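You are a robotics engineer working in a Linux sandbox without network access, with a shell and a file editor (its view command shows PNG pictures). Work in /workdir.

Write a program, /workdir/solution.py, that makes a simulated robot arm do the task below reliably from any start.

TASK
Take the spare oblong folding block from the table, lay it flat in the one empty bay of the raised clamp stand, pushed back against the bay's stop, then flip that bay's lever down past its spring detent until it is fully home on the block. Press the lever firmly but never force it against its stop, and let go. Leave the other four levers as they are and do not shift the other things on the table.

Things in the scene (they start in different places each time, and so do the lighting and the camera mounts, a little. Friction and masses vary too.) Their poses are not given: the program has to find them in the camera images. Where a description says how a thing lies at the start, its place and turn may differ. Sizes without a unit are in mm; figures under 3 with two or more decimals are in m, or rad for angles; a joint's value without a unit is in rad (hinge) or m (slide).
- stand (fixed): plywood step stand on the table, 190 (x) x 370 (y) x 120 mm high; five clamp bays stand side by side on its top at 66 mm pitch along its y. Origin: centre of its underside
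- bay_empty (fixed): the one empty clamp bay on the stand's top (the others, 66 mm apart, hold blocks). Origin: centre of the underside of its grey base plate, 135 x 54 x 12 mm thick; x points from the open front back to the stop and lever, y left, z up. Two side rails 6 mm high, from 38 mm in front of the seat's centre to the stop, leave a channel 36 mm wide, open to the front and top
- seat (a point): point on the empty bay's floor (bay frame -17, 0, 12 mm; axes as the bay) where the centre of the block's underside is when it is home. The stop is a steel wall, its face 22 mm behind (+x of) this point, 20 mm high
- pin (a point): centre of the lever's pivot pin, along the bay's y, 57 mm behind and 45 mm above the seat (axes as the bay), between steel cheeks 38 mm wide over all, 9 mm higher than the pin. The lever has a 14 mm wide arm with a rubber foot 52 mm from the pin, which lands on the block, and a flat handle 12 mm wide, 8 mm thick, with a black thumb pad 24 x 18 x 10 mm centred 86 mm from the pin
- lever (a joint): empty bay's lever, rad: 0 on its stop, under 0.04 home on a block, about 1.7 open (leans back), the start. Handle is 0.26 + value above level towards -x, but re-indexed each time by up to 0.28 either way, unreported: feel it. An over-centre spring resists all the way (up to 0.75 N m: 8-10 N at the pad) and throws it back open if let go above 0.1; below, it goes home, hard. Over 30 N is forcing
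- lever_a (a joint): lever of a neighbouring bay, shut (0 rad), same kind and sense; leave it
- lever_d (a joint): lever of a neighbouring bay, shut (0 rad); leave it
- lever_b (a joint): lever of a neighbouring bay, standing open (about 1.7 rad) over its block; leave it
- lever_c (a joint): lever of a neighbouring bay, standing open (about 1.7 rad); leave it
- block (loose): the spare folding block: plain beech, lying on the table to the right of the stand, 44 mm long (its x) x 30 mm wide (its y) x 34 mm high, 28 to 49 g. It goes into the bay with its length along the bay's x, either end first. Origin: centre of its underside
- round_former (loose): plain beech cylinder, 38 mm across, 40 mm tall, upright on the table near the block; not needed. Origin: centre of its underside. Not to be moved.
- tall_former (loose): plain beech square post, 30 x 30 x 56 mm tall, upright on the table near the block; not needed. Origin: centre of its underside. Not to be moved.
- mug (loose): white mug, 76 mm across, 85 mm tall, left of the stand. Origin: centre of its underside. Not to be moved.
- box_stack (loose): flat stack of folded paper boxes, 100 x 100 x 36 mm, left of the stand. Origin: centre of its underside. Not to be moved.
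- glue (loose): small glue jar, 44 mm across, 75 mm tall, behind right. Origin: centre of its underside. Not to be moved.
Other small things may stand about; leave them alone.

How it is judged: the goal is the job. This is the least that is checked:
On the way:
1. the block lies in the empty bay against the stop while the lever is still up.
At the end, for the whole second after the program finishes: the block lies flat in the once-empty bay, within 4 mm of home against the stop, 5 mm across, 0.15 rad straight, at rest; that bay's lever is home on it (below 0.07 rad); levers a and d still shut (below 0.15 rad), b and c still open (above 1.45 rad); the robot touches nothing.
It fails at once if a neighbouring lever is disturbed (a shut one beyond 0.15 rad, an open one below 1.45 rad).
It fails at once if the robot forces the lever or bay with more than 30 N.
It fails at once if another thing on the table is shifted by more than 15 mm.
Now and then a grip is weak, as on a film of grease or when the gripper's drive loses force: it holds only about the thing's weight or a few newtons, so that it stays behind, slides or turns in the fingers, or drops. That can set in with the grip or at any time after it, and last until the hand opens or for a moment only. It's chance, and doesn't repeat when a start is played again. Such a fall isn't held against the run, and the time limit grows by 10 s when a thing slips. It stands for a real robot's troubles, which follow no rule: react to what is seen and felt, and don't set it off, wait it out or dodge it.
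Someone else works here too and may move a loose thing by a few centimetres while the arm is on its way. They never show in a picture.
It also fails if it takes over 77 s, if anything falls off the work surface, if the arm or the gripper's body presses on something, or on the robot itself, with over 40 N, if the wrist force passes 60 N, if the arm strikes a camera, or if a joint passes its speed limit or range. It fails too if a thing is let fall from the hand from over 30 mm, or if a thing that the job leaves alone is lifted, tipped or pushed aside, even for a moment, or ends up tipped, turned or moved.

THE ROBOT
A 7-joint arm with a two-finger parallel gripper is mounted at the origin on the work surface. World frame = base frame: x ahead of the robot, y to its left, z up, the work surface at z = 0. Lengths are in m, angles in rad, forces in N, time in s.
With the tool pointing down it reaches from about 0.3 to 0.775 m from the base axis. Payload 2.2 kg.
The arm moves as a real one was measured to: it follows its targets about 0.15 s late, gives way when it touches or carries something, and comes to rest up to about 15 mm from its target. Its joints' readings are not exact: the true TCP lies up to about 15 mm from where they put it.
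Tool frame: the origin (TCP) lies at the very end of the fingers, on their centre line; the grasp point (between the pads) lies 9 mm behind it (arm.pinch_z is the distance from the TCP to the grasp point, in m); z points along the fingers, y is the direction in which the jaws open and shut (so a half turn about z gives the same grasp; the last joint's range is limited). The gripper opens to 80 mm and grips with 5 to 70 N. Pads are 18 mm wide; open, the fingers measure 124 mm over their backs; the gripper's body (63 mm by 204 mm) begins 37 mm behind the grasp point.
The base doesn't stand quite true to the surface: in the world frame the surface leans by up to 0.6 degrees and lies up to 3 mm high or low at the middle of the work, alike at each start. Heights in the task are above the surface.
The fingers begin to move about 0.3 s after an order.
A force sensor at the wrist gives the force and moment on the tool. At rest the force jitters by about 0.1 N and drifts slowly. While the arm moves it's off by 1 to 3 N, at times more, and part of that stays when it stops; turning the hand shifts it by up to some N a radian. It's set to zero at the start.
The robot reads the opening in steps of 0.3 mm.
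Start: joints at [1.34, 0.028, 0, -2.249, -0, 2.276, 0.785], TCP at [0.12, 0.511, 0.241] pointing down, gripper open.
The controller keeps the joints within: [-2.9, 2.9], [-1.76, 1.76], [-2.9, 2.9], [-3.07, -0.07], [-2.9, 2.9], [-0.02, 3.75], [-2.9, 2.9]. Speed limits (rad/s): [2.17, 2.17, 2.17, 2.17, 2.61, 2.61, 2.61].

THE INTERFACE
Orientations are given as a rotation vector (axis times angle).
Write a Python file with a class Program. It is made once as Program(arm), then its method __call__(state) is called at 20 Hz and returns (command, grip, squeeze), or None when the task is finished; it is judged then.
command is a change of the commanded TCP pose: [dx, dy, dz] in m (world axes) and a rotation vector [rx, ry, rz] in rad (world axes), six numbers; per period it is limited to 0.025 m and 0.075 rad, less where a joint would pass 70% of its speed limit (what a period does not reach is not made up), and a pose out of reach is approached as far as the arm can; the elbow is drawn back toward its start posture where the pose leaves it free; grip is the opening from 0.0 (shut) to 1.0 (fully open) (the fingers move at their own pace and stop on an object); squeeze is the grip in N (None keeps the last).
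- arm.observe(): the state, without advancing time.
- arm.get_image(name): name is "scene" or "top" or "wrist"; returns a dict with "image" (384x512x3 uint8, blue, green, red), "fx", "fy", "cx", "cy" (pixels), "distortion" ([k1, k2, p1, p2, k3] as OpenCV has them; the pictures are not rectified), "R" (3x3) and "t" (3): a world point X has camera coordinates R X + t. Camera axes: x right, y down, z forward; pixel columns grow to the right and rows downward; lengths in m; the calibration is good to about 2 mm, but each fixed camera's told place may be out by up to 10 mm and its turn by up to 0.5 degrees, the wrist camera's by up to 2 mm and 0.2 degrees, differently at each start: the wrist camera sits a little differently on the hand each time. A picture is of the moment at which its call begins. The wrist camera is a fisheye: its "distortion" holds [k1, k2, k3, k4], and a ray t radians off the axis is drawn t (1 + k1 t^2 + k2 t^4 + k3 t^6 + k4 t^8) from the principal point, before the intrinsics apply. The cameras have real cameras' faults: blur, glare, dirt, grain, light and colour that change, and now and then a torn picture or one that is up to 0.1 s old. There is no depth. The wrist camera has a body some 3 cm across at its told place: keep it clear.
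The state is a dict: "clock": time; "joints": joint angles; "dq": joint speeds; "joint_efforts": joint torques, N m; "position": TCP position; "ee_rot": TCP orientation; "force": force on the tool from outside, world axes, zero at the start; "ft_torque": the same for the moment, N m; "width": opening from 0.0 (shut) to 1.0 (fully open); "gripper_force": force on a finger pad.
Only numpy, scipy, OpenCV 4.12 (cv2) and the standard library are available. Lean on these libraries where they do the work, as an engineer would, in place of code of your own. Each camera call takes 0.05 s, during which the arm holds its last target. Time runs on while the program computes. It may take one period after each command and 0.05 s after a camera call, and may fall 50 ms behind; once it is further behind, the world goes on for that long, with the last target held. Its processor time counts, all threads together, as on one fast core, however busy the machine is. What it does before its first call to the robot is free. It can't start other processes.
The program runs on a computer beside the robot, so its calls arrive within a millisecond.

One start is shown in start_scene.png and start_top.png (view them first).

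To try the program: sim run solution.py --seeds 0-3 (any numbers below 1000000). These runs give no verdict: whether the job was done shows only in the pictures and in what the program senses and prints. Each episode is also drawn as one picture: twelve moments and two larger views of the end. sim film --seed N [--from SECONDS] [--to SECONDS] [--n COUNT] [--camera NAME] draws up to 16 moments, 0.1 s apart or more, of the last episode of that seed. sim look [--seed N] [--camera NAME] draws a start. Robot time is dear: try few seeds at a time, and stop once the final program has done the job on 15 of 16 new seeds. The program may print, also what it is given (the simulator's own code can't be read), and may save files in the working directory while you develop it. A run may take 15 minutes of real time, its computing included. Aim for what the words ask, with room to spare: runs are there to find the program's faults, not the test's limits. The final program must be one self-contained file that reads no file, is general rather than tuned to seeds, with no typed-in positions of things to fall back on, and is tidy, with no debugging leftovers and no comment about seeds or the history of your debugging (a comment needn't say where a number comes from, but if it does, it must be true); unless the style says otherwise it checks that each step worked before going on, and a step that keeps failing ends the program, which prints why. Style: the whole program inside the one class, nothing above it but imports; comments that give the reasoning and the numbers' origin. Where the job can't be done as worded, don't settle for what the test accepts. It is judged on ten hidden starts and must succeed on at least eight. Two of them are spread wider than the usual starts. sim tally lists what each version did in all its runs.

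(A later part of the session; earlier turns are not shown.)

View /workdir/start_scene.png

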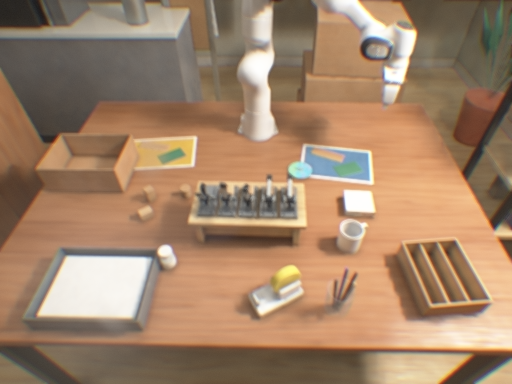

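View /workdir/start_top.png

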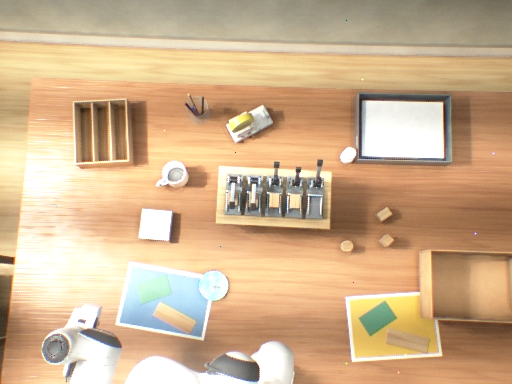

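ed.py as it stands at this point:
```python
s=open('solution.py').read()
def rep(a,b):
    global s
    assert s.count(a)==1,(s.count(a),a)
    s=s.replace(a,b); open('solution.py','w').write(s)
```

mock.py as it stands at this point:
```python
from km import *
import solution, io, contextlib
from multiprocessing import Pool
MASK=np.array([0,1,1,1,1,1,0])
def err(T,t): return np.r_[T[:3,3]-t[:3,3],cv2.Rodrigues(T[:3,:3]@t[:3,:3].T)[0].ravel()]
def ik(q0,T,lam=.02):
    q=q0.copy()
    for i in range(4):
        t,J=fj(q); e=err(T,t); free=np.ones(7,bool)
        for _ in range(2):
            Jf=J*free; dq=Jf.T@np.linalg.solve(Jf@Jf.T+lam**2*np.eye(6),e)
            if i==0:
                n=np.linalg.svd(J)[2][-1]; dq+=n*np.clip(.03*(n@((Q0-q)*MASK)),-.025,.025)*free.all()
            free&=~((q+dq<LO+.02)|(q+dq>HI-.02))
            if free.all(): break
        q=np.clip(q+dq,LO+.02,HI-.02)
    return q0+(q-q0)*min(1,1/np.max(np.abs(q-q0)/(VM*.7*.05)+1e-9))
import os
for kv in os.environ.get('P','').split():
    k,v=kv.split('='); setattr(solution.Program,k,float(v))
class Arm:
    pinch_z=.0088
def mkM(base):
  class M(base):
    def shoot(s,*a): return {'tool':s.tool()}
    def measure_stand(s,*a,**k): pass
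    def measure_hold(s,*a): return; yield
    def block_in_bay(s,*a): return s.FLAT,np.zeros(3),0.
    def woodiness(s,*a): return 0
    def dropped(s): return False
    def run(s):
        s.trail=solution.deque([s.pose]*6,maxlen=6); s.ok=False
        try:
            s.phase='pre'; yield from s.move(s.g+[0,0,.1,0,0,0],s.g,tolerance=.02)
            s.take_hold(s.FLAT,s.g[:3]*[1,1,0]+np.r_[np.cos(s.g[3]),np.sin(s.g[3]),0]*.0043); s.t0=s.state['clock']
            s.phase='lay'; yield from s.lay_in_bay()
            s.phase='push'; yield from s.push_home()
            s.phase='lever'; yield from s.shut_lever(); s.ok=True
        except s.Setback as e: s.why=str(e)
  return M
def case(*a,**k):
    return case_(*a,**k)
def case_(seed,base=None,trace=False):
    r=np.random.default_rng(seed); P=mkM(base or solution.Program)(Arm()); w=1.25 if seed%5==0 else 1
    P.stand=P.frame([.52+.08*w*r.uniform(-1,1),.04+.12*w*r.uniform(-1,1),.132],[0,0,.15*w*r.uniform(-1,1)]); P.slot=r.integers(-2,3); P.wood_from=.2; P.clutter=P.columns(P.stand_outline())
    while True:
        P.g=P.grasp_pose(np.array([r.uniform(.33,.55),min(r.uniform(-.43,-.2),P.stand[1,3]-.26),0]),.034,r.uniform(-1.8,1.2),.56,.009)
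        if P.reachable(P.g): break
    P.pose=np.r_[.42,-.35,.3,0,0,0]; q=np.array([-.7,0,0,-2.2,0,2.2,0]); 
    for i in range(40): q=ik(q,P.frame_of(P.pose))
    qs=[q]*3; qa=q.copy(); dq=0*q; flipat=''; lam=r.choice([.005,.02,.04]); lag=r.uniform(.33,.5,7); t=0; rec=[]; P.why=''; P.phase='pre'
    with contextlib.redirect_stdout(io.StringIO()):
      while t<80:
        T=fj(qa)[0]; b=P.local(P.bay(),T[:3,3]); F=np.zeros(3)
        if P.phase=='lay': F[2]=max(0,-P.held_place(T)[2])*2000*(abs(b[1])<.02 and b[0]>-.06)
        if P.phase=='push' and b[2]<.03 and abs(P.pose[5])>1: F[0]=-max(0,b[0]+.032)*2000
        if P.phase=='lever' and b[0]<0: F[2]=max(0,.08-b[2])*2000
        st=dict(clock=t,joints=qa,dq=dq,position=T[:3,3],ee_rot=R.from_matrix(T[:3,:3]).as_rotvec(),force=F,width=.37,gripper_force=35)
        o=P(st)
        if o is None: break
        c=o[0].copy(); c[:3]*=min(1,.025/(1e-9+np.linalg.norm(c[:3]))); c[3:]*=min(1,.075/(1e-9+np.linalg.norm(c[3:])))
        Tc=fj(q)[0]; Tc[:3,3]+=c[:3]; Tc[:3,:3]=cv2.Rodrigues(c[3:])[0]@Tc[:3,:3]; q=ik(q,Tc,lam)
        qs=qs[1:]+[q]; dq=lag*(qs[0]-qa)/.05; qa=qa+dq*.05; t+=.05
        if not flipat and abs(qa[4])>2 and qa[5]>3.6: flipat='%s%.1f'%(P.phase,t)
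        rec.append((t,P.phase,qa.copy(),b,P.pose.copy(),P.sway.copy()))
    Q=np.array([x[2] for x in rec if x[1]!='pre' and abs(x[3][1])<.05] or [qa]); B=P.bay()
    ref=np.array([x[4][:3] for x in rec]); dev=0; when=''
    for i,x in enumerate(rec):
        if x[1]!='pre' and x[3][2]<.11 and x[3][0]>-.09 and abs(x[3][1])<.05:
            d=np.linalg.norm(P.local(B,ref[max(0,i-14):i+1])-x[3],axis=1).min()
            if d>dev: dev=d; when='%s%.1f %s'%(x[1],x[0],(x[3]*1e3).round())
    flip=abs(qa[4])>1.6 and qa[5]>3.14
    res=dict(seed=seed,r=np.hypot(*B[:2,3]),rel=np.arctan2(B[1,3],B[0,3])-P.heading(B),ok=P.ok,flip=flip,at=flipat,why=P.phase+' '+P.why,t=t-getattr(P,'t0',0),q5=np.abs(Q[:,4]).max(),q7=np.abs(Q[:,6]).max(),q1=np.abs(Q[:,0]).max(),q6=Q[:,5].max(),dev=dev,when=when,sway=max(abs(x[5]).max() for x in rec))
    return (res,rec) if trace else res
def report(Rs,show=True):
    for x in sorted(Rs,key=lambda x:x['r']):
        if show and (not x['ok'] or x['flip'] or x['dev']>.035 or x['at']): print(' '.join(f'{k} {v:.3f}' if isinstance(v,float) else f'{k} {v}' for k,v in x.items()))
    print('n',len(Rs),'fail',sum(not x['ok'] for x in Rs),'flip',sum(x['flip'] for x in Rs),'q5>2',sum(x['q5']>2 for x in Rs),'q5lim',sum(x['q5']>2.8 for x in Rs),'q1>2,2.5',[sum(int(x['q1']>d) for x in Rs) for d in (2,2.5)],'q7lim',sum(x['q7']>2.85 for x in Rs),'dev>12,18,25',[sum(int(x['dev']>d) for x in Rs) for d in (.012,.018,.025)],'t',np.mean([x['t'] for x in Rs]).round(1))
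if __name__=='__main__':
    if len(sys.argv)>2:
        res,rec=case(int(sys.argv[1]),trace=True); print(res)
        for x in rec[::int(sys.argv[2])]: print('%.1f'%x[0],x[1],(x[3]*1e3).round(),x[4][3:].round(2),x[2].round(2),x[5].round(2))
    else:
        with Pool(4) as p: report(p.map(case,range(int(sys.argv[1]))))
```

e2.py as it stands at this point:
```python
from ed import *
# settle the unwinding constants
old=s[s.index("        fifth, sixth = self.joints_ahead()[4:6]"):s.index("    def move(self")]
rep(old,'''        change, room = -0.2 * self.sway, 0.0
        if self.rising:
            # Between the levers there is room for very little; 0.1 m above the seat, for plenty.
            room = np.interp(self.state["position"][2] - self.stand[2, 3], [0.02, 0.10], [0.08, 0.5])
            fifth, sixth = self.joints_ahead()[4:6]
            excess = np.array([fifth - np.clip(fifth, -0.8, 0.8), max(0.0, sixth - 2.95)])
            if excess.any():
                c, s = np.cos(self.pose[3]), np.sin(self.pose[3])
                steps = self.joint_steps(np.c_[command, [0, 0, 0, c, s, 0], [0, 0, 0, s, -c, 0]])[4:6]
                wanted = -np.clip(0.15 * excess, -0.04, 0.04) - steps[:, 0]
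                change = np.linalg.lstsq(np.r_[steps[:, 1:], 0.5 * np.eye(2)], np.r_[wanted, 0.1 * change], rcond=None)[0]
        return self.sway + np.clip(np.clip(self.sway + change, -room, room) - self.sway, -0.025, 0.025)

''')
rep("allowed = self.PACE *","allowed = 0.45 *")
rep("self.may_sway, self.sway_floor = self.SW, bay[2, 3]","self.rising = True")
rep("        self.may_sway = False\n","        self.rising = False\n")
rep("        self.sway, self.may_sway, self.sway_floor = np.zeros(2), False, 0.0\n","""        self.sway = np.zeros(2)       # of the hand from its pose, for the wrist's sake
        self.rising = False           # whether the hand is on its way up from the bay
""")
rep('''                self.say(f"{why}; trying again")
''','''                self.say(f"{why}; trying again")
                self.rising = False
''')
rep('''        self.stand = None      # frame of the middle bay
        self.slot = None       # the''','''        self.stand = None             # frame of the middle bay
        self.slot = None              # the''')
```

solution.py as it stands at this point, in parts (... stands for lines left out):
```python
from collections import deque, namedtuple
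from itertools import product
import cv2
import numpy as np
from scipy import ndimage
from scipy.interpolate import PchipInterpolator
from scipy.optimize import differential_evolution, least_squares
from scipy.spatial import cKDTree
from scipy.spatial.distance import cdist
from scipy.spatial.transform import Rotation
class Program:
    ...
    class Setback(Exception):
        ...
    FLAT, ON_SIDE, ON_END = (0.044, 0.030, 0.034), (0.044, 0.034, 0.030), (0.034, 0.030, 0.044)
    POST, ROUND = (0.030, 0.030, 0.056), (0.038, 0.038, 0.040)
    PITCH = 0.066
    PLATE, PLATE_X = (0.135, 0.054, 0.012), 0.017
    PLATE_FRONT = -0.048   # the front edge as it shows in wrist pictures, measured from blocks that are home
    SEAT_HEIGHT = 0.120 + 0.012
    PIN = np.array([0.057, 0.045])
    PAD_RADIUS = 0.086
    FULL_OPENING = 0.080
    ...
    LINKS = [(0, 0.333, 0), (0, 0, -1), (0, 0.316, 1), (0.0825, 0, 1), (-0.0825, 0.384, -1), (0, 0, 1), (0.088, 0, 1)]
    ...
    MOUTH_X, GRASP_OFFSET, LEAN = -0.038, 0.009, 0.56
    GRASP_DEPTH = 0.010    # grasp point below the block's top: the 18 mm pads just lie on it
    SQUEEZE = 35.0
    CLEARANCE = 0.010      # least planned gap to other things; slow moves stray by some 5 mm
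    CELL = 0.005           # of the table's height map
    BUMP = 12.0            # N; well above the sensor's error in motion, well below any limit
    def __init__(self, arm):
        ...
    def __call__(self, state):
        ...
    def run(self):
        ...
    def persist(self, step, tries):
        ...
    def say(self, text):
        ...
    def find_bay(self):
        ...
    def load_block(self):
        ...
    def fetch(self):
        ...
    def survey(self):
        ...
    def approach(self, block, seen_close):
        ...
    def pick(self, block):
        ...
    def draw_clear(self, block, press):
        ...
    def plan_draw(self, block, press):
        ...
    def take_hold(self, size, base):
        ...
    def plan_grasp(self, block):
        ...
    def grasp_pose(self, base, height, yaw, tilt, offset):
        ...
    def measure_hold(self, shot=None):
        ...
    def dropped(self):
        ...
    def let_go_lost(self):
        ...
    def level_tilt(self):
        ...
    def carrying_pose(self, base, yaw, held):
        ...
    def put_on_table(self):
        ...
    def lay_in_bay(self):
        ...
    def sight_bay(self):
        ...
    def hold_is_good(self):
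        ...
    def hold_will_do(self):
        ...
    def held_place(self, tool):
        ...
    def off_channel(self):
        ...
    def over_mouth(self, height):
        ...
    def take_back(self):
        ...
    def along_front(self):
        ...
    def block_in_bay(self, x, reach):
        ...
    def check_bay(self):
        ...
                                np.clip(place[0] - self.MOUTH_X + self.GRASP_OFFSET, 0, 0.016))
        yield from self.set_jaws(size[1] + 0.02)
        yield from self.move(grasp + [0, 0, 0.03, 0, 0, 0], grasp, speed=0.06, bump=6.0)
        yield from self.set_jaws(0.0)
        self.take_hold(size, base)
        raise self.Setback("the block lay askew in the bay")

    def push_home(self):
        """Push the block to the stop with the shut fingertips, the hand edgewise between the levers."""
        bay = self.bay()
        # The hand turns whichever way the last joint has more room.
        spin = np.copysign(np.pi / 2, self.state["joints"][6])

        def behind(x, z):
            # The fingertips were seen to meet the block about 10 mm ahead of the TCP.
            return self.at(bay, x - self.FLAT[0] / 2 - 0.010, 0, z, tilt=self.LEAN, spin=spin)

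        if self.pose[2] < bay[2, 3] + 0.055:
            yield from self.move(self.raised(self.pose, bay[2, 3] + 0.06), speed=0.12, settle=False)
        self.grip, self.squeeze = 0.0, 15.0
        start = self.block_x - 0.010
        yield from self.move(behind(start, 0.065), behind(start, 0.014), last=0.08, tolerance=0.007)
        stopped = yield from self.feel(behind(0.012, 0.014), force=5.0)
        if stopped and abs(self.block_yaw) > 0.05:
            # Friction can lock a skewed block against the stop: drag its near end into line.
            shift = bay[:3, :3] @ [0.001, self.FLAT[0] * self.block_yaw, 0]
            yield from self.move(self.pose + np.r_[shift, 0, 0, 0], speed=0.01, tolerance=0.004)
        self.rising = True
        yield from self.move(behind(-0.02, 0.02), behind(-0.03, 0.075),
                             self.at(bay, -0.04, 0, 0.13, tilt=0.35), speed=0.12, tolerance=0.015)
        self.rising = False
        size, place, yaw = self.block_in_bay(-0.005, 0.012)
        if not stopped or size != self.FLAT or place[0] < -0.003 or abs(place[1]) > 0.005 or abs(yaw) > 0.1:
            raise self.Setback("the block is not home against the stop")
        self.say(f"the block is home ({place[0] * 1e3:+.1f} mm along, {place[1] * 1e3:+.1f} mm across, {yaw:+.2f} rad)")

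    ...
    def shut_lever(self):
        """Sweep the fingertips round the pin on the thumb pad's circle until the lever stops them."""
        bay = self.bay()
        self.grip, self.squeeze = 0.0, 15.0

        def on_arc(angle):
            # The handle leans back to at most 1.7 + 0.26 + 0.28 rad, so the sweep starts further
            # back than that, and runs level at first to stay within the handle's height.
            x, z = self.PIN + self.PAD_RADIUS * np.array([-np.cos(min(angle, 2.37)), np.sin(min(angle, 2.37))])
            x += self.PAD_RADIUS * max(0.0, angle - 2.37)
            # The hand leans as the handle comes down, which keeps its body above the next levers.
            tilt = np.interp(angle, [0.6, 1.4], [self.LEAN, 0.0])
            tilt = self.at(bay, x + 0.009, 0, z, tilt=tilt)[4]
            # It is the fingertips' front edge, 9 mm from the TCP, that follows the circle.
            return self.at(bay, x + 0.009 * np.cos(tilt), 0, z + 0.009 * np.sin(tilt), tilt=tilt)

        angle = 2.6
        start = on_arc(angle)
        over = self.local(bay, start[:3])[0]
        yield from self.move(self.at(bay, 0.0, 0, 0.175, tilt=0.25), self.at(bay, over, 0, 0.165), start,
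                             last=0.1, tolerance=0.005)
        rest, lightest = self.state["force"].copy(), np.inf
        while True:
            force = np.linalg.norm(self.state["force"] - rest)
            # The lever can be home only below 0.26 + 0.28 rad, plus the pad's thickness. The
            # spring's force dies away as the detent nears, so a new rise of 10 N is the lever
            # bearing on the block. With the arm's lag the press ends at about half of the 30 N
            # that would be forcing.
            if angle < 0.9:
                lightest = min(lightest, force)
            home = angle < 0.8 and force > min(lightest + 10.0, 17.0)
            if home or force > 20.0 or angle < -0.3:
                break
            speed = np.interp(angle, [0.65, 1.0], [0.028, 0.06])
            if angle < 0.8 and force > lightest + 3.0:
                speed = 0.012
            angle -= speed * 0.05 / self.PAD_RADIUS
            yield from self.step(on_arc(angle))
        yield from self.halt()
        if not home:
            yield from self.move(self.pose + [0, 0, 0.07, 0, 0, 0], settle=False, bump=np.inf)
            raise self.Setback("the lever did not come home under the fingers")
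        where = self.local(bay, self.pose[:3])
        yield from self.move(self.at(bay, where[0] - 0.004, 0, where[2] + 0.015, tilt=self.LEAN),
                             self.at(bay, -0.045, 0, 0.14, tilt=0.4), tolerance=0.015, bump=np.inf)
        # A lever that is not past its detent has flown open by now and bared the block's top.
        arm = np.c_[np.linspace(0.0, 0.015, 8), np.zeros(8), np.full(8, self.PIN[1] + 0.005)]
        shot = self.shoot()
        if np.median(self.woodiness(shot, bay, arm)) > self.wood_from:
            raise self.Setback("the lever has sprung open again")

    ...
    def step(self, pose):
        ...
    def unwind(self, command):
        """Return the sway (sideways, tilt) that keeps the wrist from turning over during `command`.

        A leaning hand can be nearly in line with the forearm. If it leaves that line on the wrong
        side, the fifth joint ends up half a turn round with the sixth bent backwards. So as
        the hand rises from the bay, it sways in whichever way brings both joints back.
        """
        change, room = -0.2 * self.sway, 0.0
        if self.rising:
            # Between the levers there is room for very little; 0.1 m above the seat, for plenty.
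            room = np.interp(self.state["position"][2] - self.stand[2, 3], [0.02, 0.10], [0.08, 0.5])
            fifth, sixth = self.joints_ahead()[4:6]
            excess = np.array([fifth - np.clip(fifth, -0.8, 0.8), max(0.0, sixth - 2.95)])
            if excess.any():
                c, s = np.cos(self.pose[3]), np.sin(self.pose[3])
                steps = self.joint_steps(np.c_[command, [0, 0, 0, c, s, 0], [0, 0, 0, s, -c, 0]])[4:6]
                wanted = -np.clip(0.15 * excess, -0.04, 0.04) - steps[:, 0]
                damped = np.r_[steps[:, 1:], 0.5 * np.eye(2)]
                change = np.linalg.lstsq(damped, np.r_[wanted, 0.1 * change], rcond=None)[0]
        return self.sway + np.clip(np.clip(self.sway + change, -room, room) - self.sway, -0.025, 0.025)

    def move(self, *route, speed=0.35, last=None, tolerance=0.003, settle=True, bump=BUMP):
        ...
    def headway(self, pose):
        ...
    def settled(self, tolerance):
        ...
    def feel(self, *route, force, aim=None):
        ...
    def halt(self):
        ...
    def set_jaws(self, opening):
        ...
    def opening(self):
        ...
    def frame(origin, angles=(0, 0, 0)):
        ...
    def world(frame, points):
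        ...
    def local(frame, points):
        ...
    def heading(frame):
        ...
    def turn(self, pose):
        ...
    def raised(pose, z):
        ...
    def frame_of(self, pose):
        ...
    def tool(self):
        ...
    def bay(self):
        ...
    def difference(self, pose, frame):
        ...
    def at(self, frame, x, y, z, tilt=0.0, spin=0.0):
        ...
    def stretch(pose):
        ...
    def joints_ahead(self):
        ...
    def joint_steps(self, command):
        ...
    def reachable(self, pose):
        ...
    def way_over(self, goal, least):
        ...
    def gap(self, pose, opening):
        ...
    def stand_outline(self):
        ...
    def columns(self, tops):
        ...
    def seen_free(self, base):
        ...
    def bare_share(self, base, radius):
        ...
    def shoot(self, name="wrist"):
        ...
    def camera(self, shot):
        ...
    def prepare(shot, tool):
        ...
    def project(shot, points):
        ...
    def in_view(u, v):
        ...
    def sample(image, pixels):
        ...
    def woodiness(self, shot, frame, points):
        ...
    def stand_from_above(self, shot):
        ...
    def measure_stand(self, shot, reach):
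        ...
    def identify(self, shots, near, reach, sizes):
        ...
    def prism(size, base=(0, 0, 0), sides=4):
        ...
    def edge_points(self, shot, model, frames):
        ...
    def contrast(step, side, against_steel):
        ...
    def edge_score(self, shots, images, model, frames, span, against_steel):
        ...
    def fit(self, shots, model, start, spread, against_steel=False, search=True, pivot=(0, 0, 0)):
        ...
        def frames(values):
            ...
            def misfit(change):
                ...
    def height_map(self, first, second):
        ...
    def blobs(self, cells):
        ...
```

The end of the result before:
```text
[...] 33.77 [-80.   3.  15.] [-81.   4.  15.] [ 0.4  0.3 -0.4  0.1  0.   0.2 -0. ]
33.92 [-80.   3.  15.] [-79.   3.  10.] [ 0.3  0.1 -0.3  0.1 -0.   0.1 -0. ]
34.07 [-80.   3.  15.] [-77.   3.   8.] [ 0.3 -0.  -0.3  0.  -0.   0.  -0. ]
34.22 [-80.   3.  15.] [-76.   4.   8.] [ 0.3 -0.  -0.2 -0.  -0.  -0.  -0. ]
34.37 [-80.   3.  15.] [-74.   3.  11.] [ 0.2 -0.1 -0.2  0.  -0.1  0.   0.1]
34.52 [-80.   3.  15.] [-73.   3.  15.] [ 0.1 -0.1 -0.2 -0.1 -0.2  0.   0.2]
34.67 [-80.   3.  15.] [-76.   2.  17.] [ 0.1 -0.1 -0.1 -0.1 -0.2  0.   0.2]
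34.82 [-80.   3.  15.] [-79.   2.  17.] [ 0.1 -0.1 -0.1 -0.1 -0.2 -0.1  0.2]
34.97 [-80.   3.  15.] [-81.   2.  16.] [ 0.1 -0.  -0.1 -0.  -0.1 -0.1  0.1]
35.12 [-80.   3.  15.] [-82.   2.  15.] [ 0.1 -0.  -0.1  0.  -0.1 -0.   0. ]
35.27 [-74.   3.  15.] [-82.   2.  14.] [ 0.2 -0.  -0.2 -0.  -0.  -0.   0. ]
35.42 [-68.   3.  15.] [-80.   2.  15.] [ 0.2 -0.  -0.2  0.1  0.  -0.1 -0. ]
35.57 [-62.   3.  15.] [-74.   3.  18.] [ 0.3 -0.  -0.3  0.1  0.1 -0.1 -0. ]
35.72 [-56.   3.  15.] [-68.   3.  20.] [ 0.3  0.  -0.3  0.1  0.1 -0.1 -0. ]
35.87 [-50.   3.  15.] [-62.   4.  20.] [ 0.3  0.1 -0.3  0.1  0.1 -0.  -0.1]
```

```bash
cd /workdir && cp solution.py keep/v72.py && python - <<'EOF'
s=open('mock.py').read()
s=s.replace("    while True:\n        P.g=","""    if os.environ.get('F'):
        rr=r.uniform(.47,.61); az=r.uniform(-.25,.4); P.stand=P.frame([rr*np.cos(az),rr*np.sin(az),.132],[0,0,np.clip(az+r.uniform(-.15,.15),-.17,.17)]); P.stand=P.stand@P.frame([0,-P.slot*.066,0])
        if not -.1<P.stand[1,3]<.22: P.stand=P.stand@P.frame([0,P.slot*.066,0]); P.slot=0
        P.clutter=P.columns(P.stand_outline())
    while True:
        P.g=""")
s=s.replace("dq=lag*(qs[0]-qa)/.05;","e_=qs[0]-qa; dq=lag*(e_-np.clip(e_,-db,db))/.05;").replace("dq=0*q; flipat","dq=0*q; db=r.uniform(.004,.014,7); flipat")
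s=s.replace("lag=r.uniform(.33,.5,7)","lag=r.uniform(.38,.5,7)").replace("lam=r.choice([.005,.02,.04])","lam=r.choice([.002,.01,.03])")
s=s.replace("x['dev']>.035 or x['at'])","x['dev']>.045)")
open('mock.py','w').write(s)
EOF
cat > e1.py <<'EOF'
from ed import *
rep('''        if self.pose[2] < bay[2, 3] + 0.055:
            yield from self.move(self.raised(self.pose, bay[2, 3] + 0.06), speed=0.12, settle=False)
''','''        self.rising = self.B
        if self.pose[2] < bay[2, 3] + self.H - 0.005:
            yield from self.move(self.raised(self.pose, bay[2, 3] + self.H) - np.r_[bay[:3, 0] * self.BK, 0, 0, 0], speed=0.12, settle=False)
''')
rep('behind(start, 0.065), behind(start, 0.014)','behind(start, self.H + 0.005), behind(start, 0.014)')
rep('''    def push_home''','''    B, H, BK = 0, 0.06, 0

    def push_home''')
rep('''            if excess.any():
''','''            if self.rising == 2:
                room = np.array([0.1, 0.0])
                excess = np.array([excess[0] * (sixth > 3.1), 0])
            if excess.any():
''')
EOF
python e1.py; export OMP_NUM_THREADS=1 F=1; for p in "B=0" "H=.045 BK=.025" "B=1" "B=2" "B=1 H=.045 BK=.025"; do echo $p; P="$p" python mock.py 400 | cut -c1-200; done
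```

```text
B=0
seed 309 r 0.504 rel -0.008 ok False flip True at  why lay the block does not go down between the rails t 28.450 q5 2.243 q7 2.870 q1 2.869 q6 3.290 dev 0.031 when lay14.5 [-37.   4.  39.] sway 0.000
seed 101 r 0.511 rel 0.180 ok True flip False at  why lever  t 29.250 q5 1.919 q7 2.109 q1 2.509 q6 3.518 dev 0.045 when push21.6 [-53. -12.  24.] sway 0.500
seed 213 r 0.525 rel 0.123 ok False flip False at  why push the arm does not reach its pose t 20.550 q5 1.380 q7 1.843 q1 2.860 q6 3.661 dev 0.021 when lay11.5 [-63.  19.  33.] sway 0.500
seed 116 r 0.541 rel 0.060 ok False flip False at  why push the hand has met something t 15.350 q5 2.332 q7 2.680 q1 0.512 q6 3.242 dev 0.011 when push19.2 [-13.   5.  28.] sway 0.119
seed 387 r 0.543 rel -0.119 ok False flip False at  why push the hand has met something t 15.100 q5 2.185 q7 1.331 q1 0.487 q6 3.186 dev 0.013 when push18.5 [-13.  15.  41.] sway 0.097
seed 141 r 0.546 rel 0.035 ok False flip False at  why push the hand has met something t 16.150 q5 2.280 q7 2.641 q1 0.666 q6 3.269 dev 0.014 when lay7.8 [-61.  14.  42.] sway 0.109
seed 199 r 0.547 rel 0.229 ok False flip False at  why pre the arm does not reach its pose t 11.250 q5 0.039 q7 0.933 q1 0.506 q6 3.722 dev 0 when  sway 0.000
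seed 15 r 0.550 rel -0.066 ok False flip False at  why push the hand has met something t 15.850 q5 2.307 q7 1.391 q1 0.562 q6 3.266 dev 0.013 when push19.4 [-13.  12.  39.] sway 0.095
seed 277 r 0.553 rel 0.108 ok False flip False at  why pre the arm does not reach its pose t 10.750 q5 0.032 q7 0.912 q1 0.371 q6 3.725 dev 0 when  sway 0.000
seed 195 r 0.555 rel 0.031 ok False flip False at  why push the hand has met something t 15.250 q5 2.226 q7 2.642 q1 0.898 q6 3.277 dev 0.011 when push18.4 [-13.  -6.  45.] sway 0.101
seed 313 r 0.556 rel 0.118 ok False flip False at  why push the hand has met something t 14.900 q5 2.126 q7 2.633 q1 0.502 q6 3.178 dev 0.014 when push18.5 [-12. -14.  45.] sway 0.086
seed 9 r 0.570 rel 0.175 ok False flip False at  why push the hand has met something t 14.700 q5 1.941 q7 2.572 q1 0.291 q6 3.122 dev 0.012 when push14.3 [-89.   8.  14.] sway 0.080
seed 394 r 0.574 rel 0.087 ok False flip False at  why pre the arm does not reach its pose t 12.800 q5 0.053 q7 1.509 q1 2.874 q6 3.721 dev 0 when  sway 0.000
seed 183 r 0.578 rel 0.065 ok False flip False at  why push the hand has met something t 15.100 q5 2.087 q7 2.595 q1 0.610 q6 3.318 dev 0.016 when lay7.9 [-72.  20.  54.] sway 0.080
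seed 347 r 0.597 rel 0.130 ok False flip False at  why push the hand has met something t 15.250 q5 1.889 q7 2.481 q1 0.327 q6 3.198 dev 0.010 when push18.8 [-13.  -0.  32.] sway 0.078
seed 27 r 0.600 rel 0.147 ok False flip False at  why push the hand has met something t 14.950 q5 1.841 q7 2.405 q1 0.299 q6 3.186 dev 0.010 when push14.7 [-90.   3.  43.] sway 0.076
n 400 fail 15 flip 1 q5>2 125 q5lim 0 q1>2,2.5 [44, 9] q7lim 2 dev>12,18,25 [266, 38, 3] t 27.6
H=.045 BK=.025
seed 309 r 0.504 rel -0.008 ok False flip True at  why lay the block does not go down between the rails t 28.450 q5 2.243 q7 2.870 q1 2.869 q6 3.290 dev 0.031 when lay14.5 [-37.   4.  39.] sway 0.000
seed 101 r 0.511 rel 0.180 ok True flip False at  why lever  t 29.250 q5 1.538 q7 1.957 q1 2.509 q6 3.517 dev 0.045 when push21.6 [-53. -12.  24.] sway 0.500
seed 81 r 0.532 rel 0.010 ok False flip False at  why push the hand has met something t 16.450 q5 2.565 q7 2.743 q1 0.865 q6 3.269 dev 0.013 when lay10.8 [-50.  22.  47.] sway 0.117
seed 116 r 0.541 rel 0.060 ok False flip False at  why push the hand has met something t 15.050 q5 2.328 q7 2.680 q1 0.519 q6 3.226 dev 0.011 when push15.5 [-90.  -4.  21.] sway 0.122
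seed 387 r 0.543 rel -0.119 ok False flip False at  why push the hand has met something t 14.700 q5 2.186 q7 1.330 q1 0.485 q6 3.179 dev 0.013 when push18.1 [-13.  15.  41.] sway 0.097
seed 141 r 0.546 rel 0.035 ok False flip False at  why push the hand has met something t 16.200 q5 2.347 q7 2.641 q1 0.611 q6 3.242 dev 0.014 when lay7.8 [-61.  14.  42.] sway 0.110
seed 199 r 0.547 rel 0.229 ok False flip False at  why pre the arm does not reach its pose t 11.250 q5 0.039 q7 0.933 q1 0.506 q6 3.722 dev 0 when  sway 0.000
seed 15 r 0.550 rel -0.066 ok False flip False at  why push the hand has met something t 15.550 q5 2.318 q7 1.392 q1 0.562 q6 3.266 dev 0.014 when push19.1 [-13.  13.  39.] sway 0.096
seed 191 r 0.553 rel 0.063 ok False flip False at  why push the hand has met something t 14.250 q5 2.247 q7 2.606 q1 0.436 q6 3.217 dev 0.018 when push17.4 [-14. -25.  41.] sway 0.095
seed 277 r 0.553 rel 0.108 ok False flip False at  why pre the arm does not reach its pose t 10.750 q5 0.032 q7 0.912 q1 0.371 q6 3.725 dev 0 when  sway 0.000
seed 195 r 0.555 rel 0.031 ok False flip False at  why push the hand has met something t 15.400 q5 2.294 q7 2.642 q1 0.855 q6 3.277 dev 0.011 when push18.6 [-13.  -6.  45.] sway 0.102
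seed 313 r 0.556 rel 0.118 ok False flip False at  why push the hand has met something t 14.500 q5 2.117 q7 2.633 q1 0.502 q6 3.170 dev 0.014 when push18.1 [-12. -14.  45.] sway 0.086
seed 9 r 0.570 rel 0.175 ok False flip False at  why push the hand has met something t 14.400 q5 1.937 q7 2.572 q1 0.291 q6 3.118 dev 0.012 when push14.0 [-89.   8.  13.] sway 0.079
seed 394 r 0.574 rel 0.087 ok False flip False at  why pre the arm does not reach its pose t 12.800 q5 0.053 q7 1.509 q1 2.874 q6 3.721 dev 0 when  sway 0.000
seed 183 r 0.578 rel 0.065 ok False flip False at  why push the hand has met something t 14.800 q5 2.088 q7 2.595 q1 0.610 q6 3.318 dev 0.016 when lay7.9 [-72.  20.  54.] sway 0.081
seed 347 r 0.597 rel 0.130 ok False flip False at  why push the hand has met something t 15.050 q5 1.886 q7 2.481 q1 0.327 q6 3.198 dev 0.010 when push18.6 [-13.  -0.  32.] sway 0.079
seed 27 r 0.600 rel 0.147 ok False flip False at  why push the hand has met something t 14.700 q5 1.839 q7 2.405 q1 0.299 q6 3.186 dev 0.010 when push12.2 [-50.  -0.  41.] sway 0.077
n 400 fail 16 flip 1 q5>2 104 q5lim 1 q1>2,2.5 [35, 7] q7lim 2 dev>12,18,25 [276, 35, 2] t 27.2
B=1
seed 84 r 0.502 rel 0.058 ok False flip False at  why push the block is not home against the stop t 20.000 q5 0.842 q7 1.269 q1 2.525 q6 3.501 dev 0.017 when push18.5 [-30.   3.  30.] sway 0.369
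seed 309 r 0.504 rel -0.008 ok False flip True at  why lay the block does not go down between the rails t 28.450 q5 2.243 q7 2.870 q1 2.869 q6 3.290 dev 0.031 when lay14.5 [-37.   4.  39.] sway 0.000
seed 163 r 0.505 rel 0.039 ok False flip False at  why push the block is not home against the stop t 20.000 q5 0.823 q7 1.181 q1 2.390 q6 3.490 dev 0.017 when push19.1 [-30.  -1.  30.] sway 0.321
seed 310 r 0.506 rel 0.018 ok False flip False at  why push the block is not home against the stop t 21.600 q5 0.846 q7 1.112 q1 2.268 q6 3.484 dev 0.017 when push20.6 [-31.   5.  31.] sway 0.324
seed 199 r 0.547 rel 0.229 ok False flip False at  why pre the arm does not reach its pose t 11.250 q5 0.039 q7 0.933 q1 0.506 q6 3.722 dev 0 when  sway 0.000
seed 277 r 0.553 rel 0.108 ok False flip False at  why pre the arm does not reach its pose t 10.750 q5 0.032 q7 0.912 q1 0.371 q6 3.725 dev 0 when  sway 0.000
seed 394 r 0.574 rel 0.087 ok False flip False at  why pre the arm does not reach its pose t 12.800 q5 0.053 q7 1.509 q1 2.874 q6 3.721 dev 0 when  sway 0.000
n 400 fail 7 flip 1 q5>2 56 q5lim 2 q1>2,2.5 [41, 5] q7lim 8 dev>12,18,25 [259, 24, 1] t 28.4
B=2
seed 309 r 0.504 rel -0.008 ok False flip True at  why lay the block does not go down between the rails t 28.450 q5 2.243 q7 2.870 q1 2.869 q6 3.290 dev 0.031 when lay14.5 [-37.   4.  39.] sway 0.000
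seed 199 r 0.547 rel 0.229 ok False flip False at  why pre the arm does not reach its pose t 11.250 q5 0.039 q7 0.933 q1 0.506 q6 3.722 dev 0 when  sway 0.000
seed 277 r 0.553 rel 0.108 ok False flip False at  why pre the arm does not reach its pose t 10.750 q5 0.032 q7 0.912 q1 0.371 q6 3.725 dev 0 when  sway 0.000
seed 9 r 0.570 rel 0.175 ok False flip False at  why push the hand has met something t 14.750 q5 1.974 q7 2.572 q1 0.291 q6 3.180 dev 0.012 when push14.2 [-90.   8.  20.] sway 0.080
seed 394 r 0.574 rel 0.087 ok False flip False at  why pre the arm does not reach its pose t 12.800 q5 0.053 q7 1.509 q1 2.874 q6 3.721 dev 0 when  sway 0.000
seed 27 r 0.600 rel 0.147 ok False flip False at  why push the hand has met something t 15.400 q5 1.899 q7 2.405 q1 0.299 q6 3.265 dev 0.009 when push14.6 [-89.   2.  50.] sway 0.100
n 400 fail 6 flip 1 q5>2 104 q5lim 0 q1>2,2.5 [42, 15] q7lim 3 dev>12,18,25 [281, 47, 3] t 28.1
B=1 H=.045 BK=.025
seed 309 r 0.504 rel -0.008 ok False flip True at  why lay the block does not go down between the rails t 28.450 q5 2.243 q7 2.870 q1 2.869 q6 3.290 dev 0.031 when lay14.5 [-37.   4.  39.] sway 0.000
seed 163 r 0.505 rel 0.039 ok False flip False at  why push the block is not home against the stop t 19.900 q5 0.557 q7 1.223 q1 1.810 q6 3.490 dev 0.018 when push19.2 [-41.   7.  33.] sway 0.248
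seed 57 r 0.525 rel 0.021 ok False flip False at  why push the hand has met something t 16.250 q5 2.331 q7 2.874 q1 1.126 q6 3.463 dev 0.012 when push15.2 [-87.  -9.  14.] sway 0.223
seed 199 r 0.547 rel 0.229 ok False flip False at  why pre the arm does not reach its pose t 11.250 q5 0.039 q7 0.933 q1 0.506 q6 3.722 dev 0 when  sway 0.000
seed 277 r 0.553 rel 0.108 ok False flip False at  why pre the arm does not reach its pose t 10.750 q5 0.032 q7 0.912 q1 0.371 q6 3.725 dev 0 when  sway 0.000
seed 394 r 0.574 rel 0.087 ok False flip False at  why pre the arm does not reach its pose t 12.800 q5 0.053 q7 1.509 q1 2.874 q6 3.721 dev 0 when  sway 0.000
n 400 fail 6 flip 1 q5>2 52 q5lim 1 q1>2,2.5 [39, 6] q7lim 6 dev>12,18,25 [256, 26, 1] t 28.1
```

```bash
cd /workdir && cp keep/v72.py solution.py && cat > e1.py <<'EOF'
from ed import *
import ed
rep('''        if self.pose[2] < bay[2, 3] + 0.055:
            yield from self.move(self.raised(self.pose, bay[2, 3] + 0.06), speed=0.12, settle=False)
''','''        self.may_sway = self.B
        if self.pose[2] < bay[2, 3] + 0.045:
            yield from self.move(self.at(bay, self.block_x - self.BK, 0, self.H, tilt=self.LEAN), speed=0.12, settle=False)
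''')
rep('behind(start, 0.065), behind(start, 0.014)','behind(start, self.H + 0.005), behind(start, 0.014)')
rep('''    def push_home''','''    B, H, BK, LO = 1, 0.055, 0.03, 0.025

    def push_home''')
rep("        self.rising = True\n","        self.may_sway = True\n")
ed.s=ed.s.replace('self.rising','self.may_sway')
rep('''            room = np.interp(self.state["position"][2] - self.stand[2, 3], [0.02, 0.10], [0.08, 0.5])
''','''            height = self.pose[2] - self.stand[2, 3]
            room = np.interp(height, [0.025, 0.10], [0.08, 0.5])
''')
rep('''            if excess.any():
''','''            if height < self.LO:
                change = 0.0    # close to the block, whirling joints would jog the fingers
            elif excess.any():
''')
EOF
python e1.py; export OMP_NUM_THREADS=1 F=1; for p in "B=0" "B=1" "B=1 H=.045" "B=1 LO=.035"; do echo $p; P="$p" python mock.py 500 | cut -c1-200; done; for s in 199 277 394; do python mock.py $s 20 | tail -1; done
```

```text
B=0
seed 309 r 0.504 rel -0.008 ok False flip True at  why lay the block does not go down between the rails t 28.450 q5 2.243 q7 2.870 q1 2.869 q6 3.290 dev 0.031 when lay14.5 [-37.   4.  39.] sway 0.000
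seed 199 r 0.547 rel 0.229 ok False flip False at  why pre the arm does not reach its pose t 11.250 q5 0.039 q7 0.933 q1 0.506 q6 3.722 dev 0 when  sway 0.000
seed 277 r 0.553 rel 0.108 ok False flip False at  why pre the arm does not reach its pose t 10.750 q5 0.032 q7 0.912 q1 0.371 q6 3.725 dev 0 when  sway 0.000
seed 394 r 0.574 rel 0.087 ok False flip False at  why pre the arm does not reach its pose t 12.800 q5 0.053 q7 1.509 q1 2.874 q6 3.721 dev 0 when  sway 0.000
n 500 fail 4 flip 1 q5>2 138 q5lim 1 q1>2,2.5 [39, 6] q7lim 3 dev>12,18,25 [335, 41, 2] t 27.9
B=1
seed 309 r 0.504 rel -0.008 ok False flip True at  why lay the block does not go down between the rails t 28.450 q5 2.243 q7 2.870 q1 2.869 q6 3.290 dev 0.031 when lay14.5 [-37.   4.  39.] sway 0.000
seed 199 r 0.547 rel 0.229 ok False flip False at  why pre the arm does not reach its pose t 11.250 q5 0.039 q7 0.933 q1 0.506 q6 3.722 dev 0 when  sway 0.000
seed 277 r 0.553 rel 0.108 ok False flip False at  why pre the arm does not reach its pose t 10.750 q5 0.032 q7 0.912 q1 0.371 q6 3.725 dev 0 when  sway 0.000
seed 394 r 0.574 rel 0.087 ok False flip False at  why pre the arm does not reach its pose t 12.800 q5 0.053 q7 1.509 q1 2.874 q6 3.721 dev 0 when  sway 0.000
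n 500 fail 4 flip 1 q5>2 60 q5lim 0 q1>2,2.5 [57, 11] q7lim 3 dev>12,18,25 [321, 28, 2] t 28.0
B=1 H=.045
seed 309 r 0.504 rel -0.008 ok False flip True at  why lay the block does not go down between the rails t 28.450 q5 2.243 q7 2.870 q1 2.869 q6 3.290 dev 0.031 when lay14.5 [-37.   4.  39.] sway 0.000
seed 199 r 0.547 rel 0.229 ok False flip False at  why pre the arm does not reach its pose t 11.250 q5 0.039 q7 0.933 q1 0.506 q6 3.722 dev 0 when  sway 0.000
seed 277 r 0.553 rel 0.108 ok False flip False at  why pre the arm does not reach its pose t 10.750 q5 0.032 q7 0.912 q1 0.371 q6 3.725 dev 0 when  sway 0.000
seed 394 r 0.574 rel 0.087 ok False flip False at  why pre the arm does not reach its pose t 12.800 q5 0.053 q7 1.509 q1 2.874 q6 3.721 dev 0 when  sway 0.000
n 500 fail 4 flip 1 q5>2 60 q5lim 0 q1>2,2.5 [55, 10] q7lim 3 dev>12,18,25 [325, 37, 3] t 27.8
B=1 LO=.035
seed 17 r 0.500 rel 0.022 ok False flip False at  why push the hand has met something t 17.500 q5 1.160 q7 1.037 q1 0.969 q6 3.495 dev 0.014 when lay10.4 [-86.   3.  72.] sway 0.276
seed 309 r 0.504 rel -0.008 ok False flip True at  why lay the block does not go down between the rails t 28.450 q5 2.243 q7 2.870 q1 2.869 q6 3.290 dev 0.031 when lay14.5 [-37.   4.  39.] sway 0.000
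seed 199 r 0.547 rel 0.229 ok False flip False at  why pre the arm does not reach its pose t 11.250 q5 0.039 q7 0.933 q1 0.506 q6 3.722 dev 0 when  sway 0.000
seed 277 r 0.553 rel 0.108 ok False flip False at  why pre the arm does not reach its pose t 10.750 q5 0.032 q7 0.912 q1 0.371 q6 3.725 dev 0 when  sway 0.000
seed 394 r 0.574 rel 0.087 ok False flip False at  why pre the arm does not reach its pose t 12.800 q5 0.053 q7 1.509 q1 2.874 q6 3.721 dev 0 when  sway 0.000
n 500 fail 5 flip 1 q5>2 60 q5lim 1 q1>2,2.5 [56, 12] q7lim 3 dev>12,18,25 [322, 29, 1] t 28.0
11.1 pre [-259. -527.  -77.] [-0.9   0.56  0.  ] [-0.51  0.49 -0.24 -2.68  0.04  3.72  0.93] [0. 0.]
10.1 pre [-188. -385.  -60.] [-0.8   0.56  0.  ] [-0.46  0.43 -0.21 -2.71  0.08  3.72  0.88] [0. 0.]
12.1 pre [-237. -318.  -89.] [-0.94  0.56  0.  ] [-2.87 -0.58  2.43 -2.82 -0.05  3.72  1.51] [0. 0.]
```

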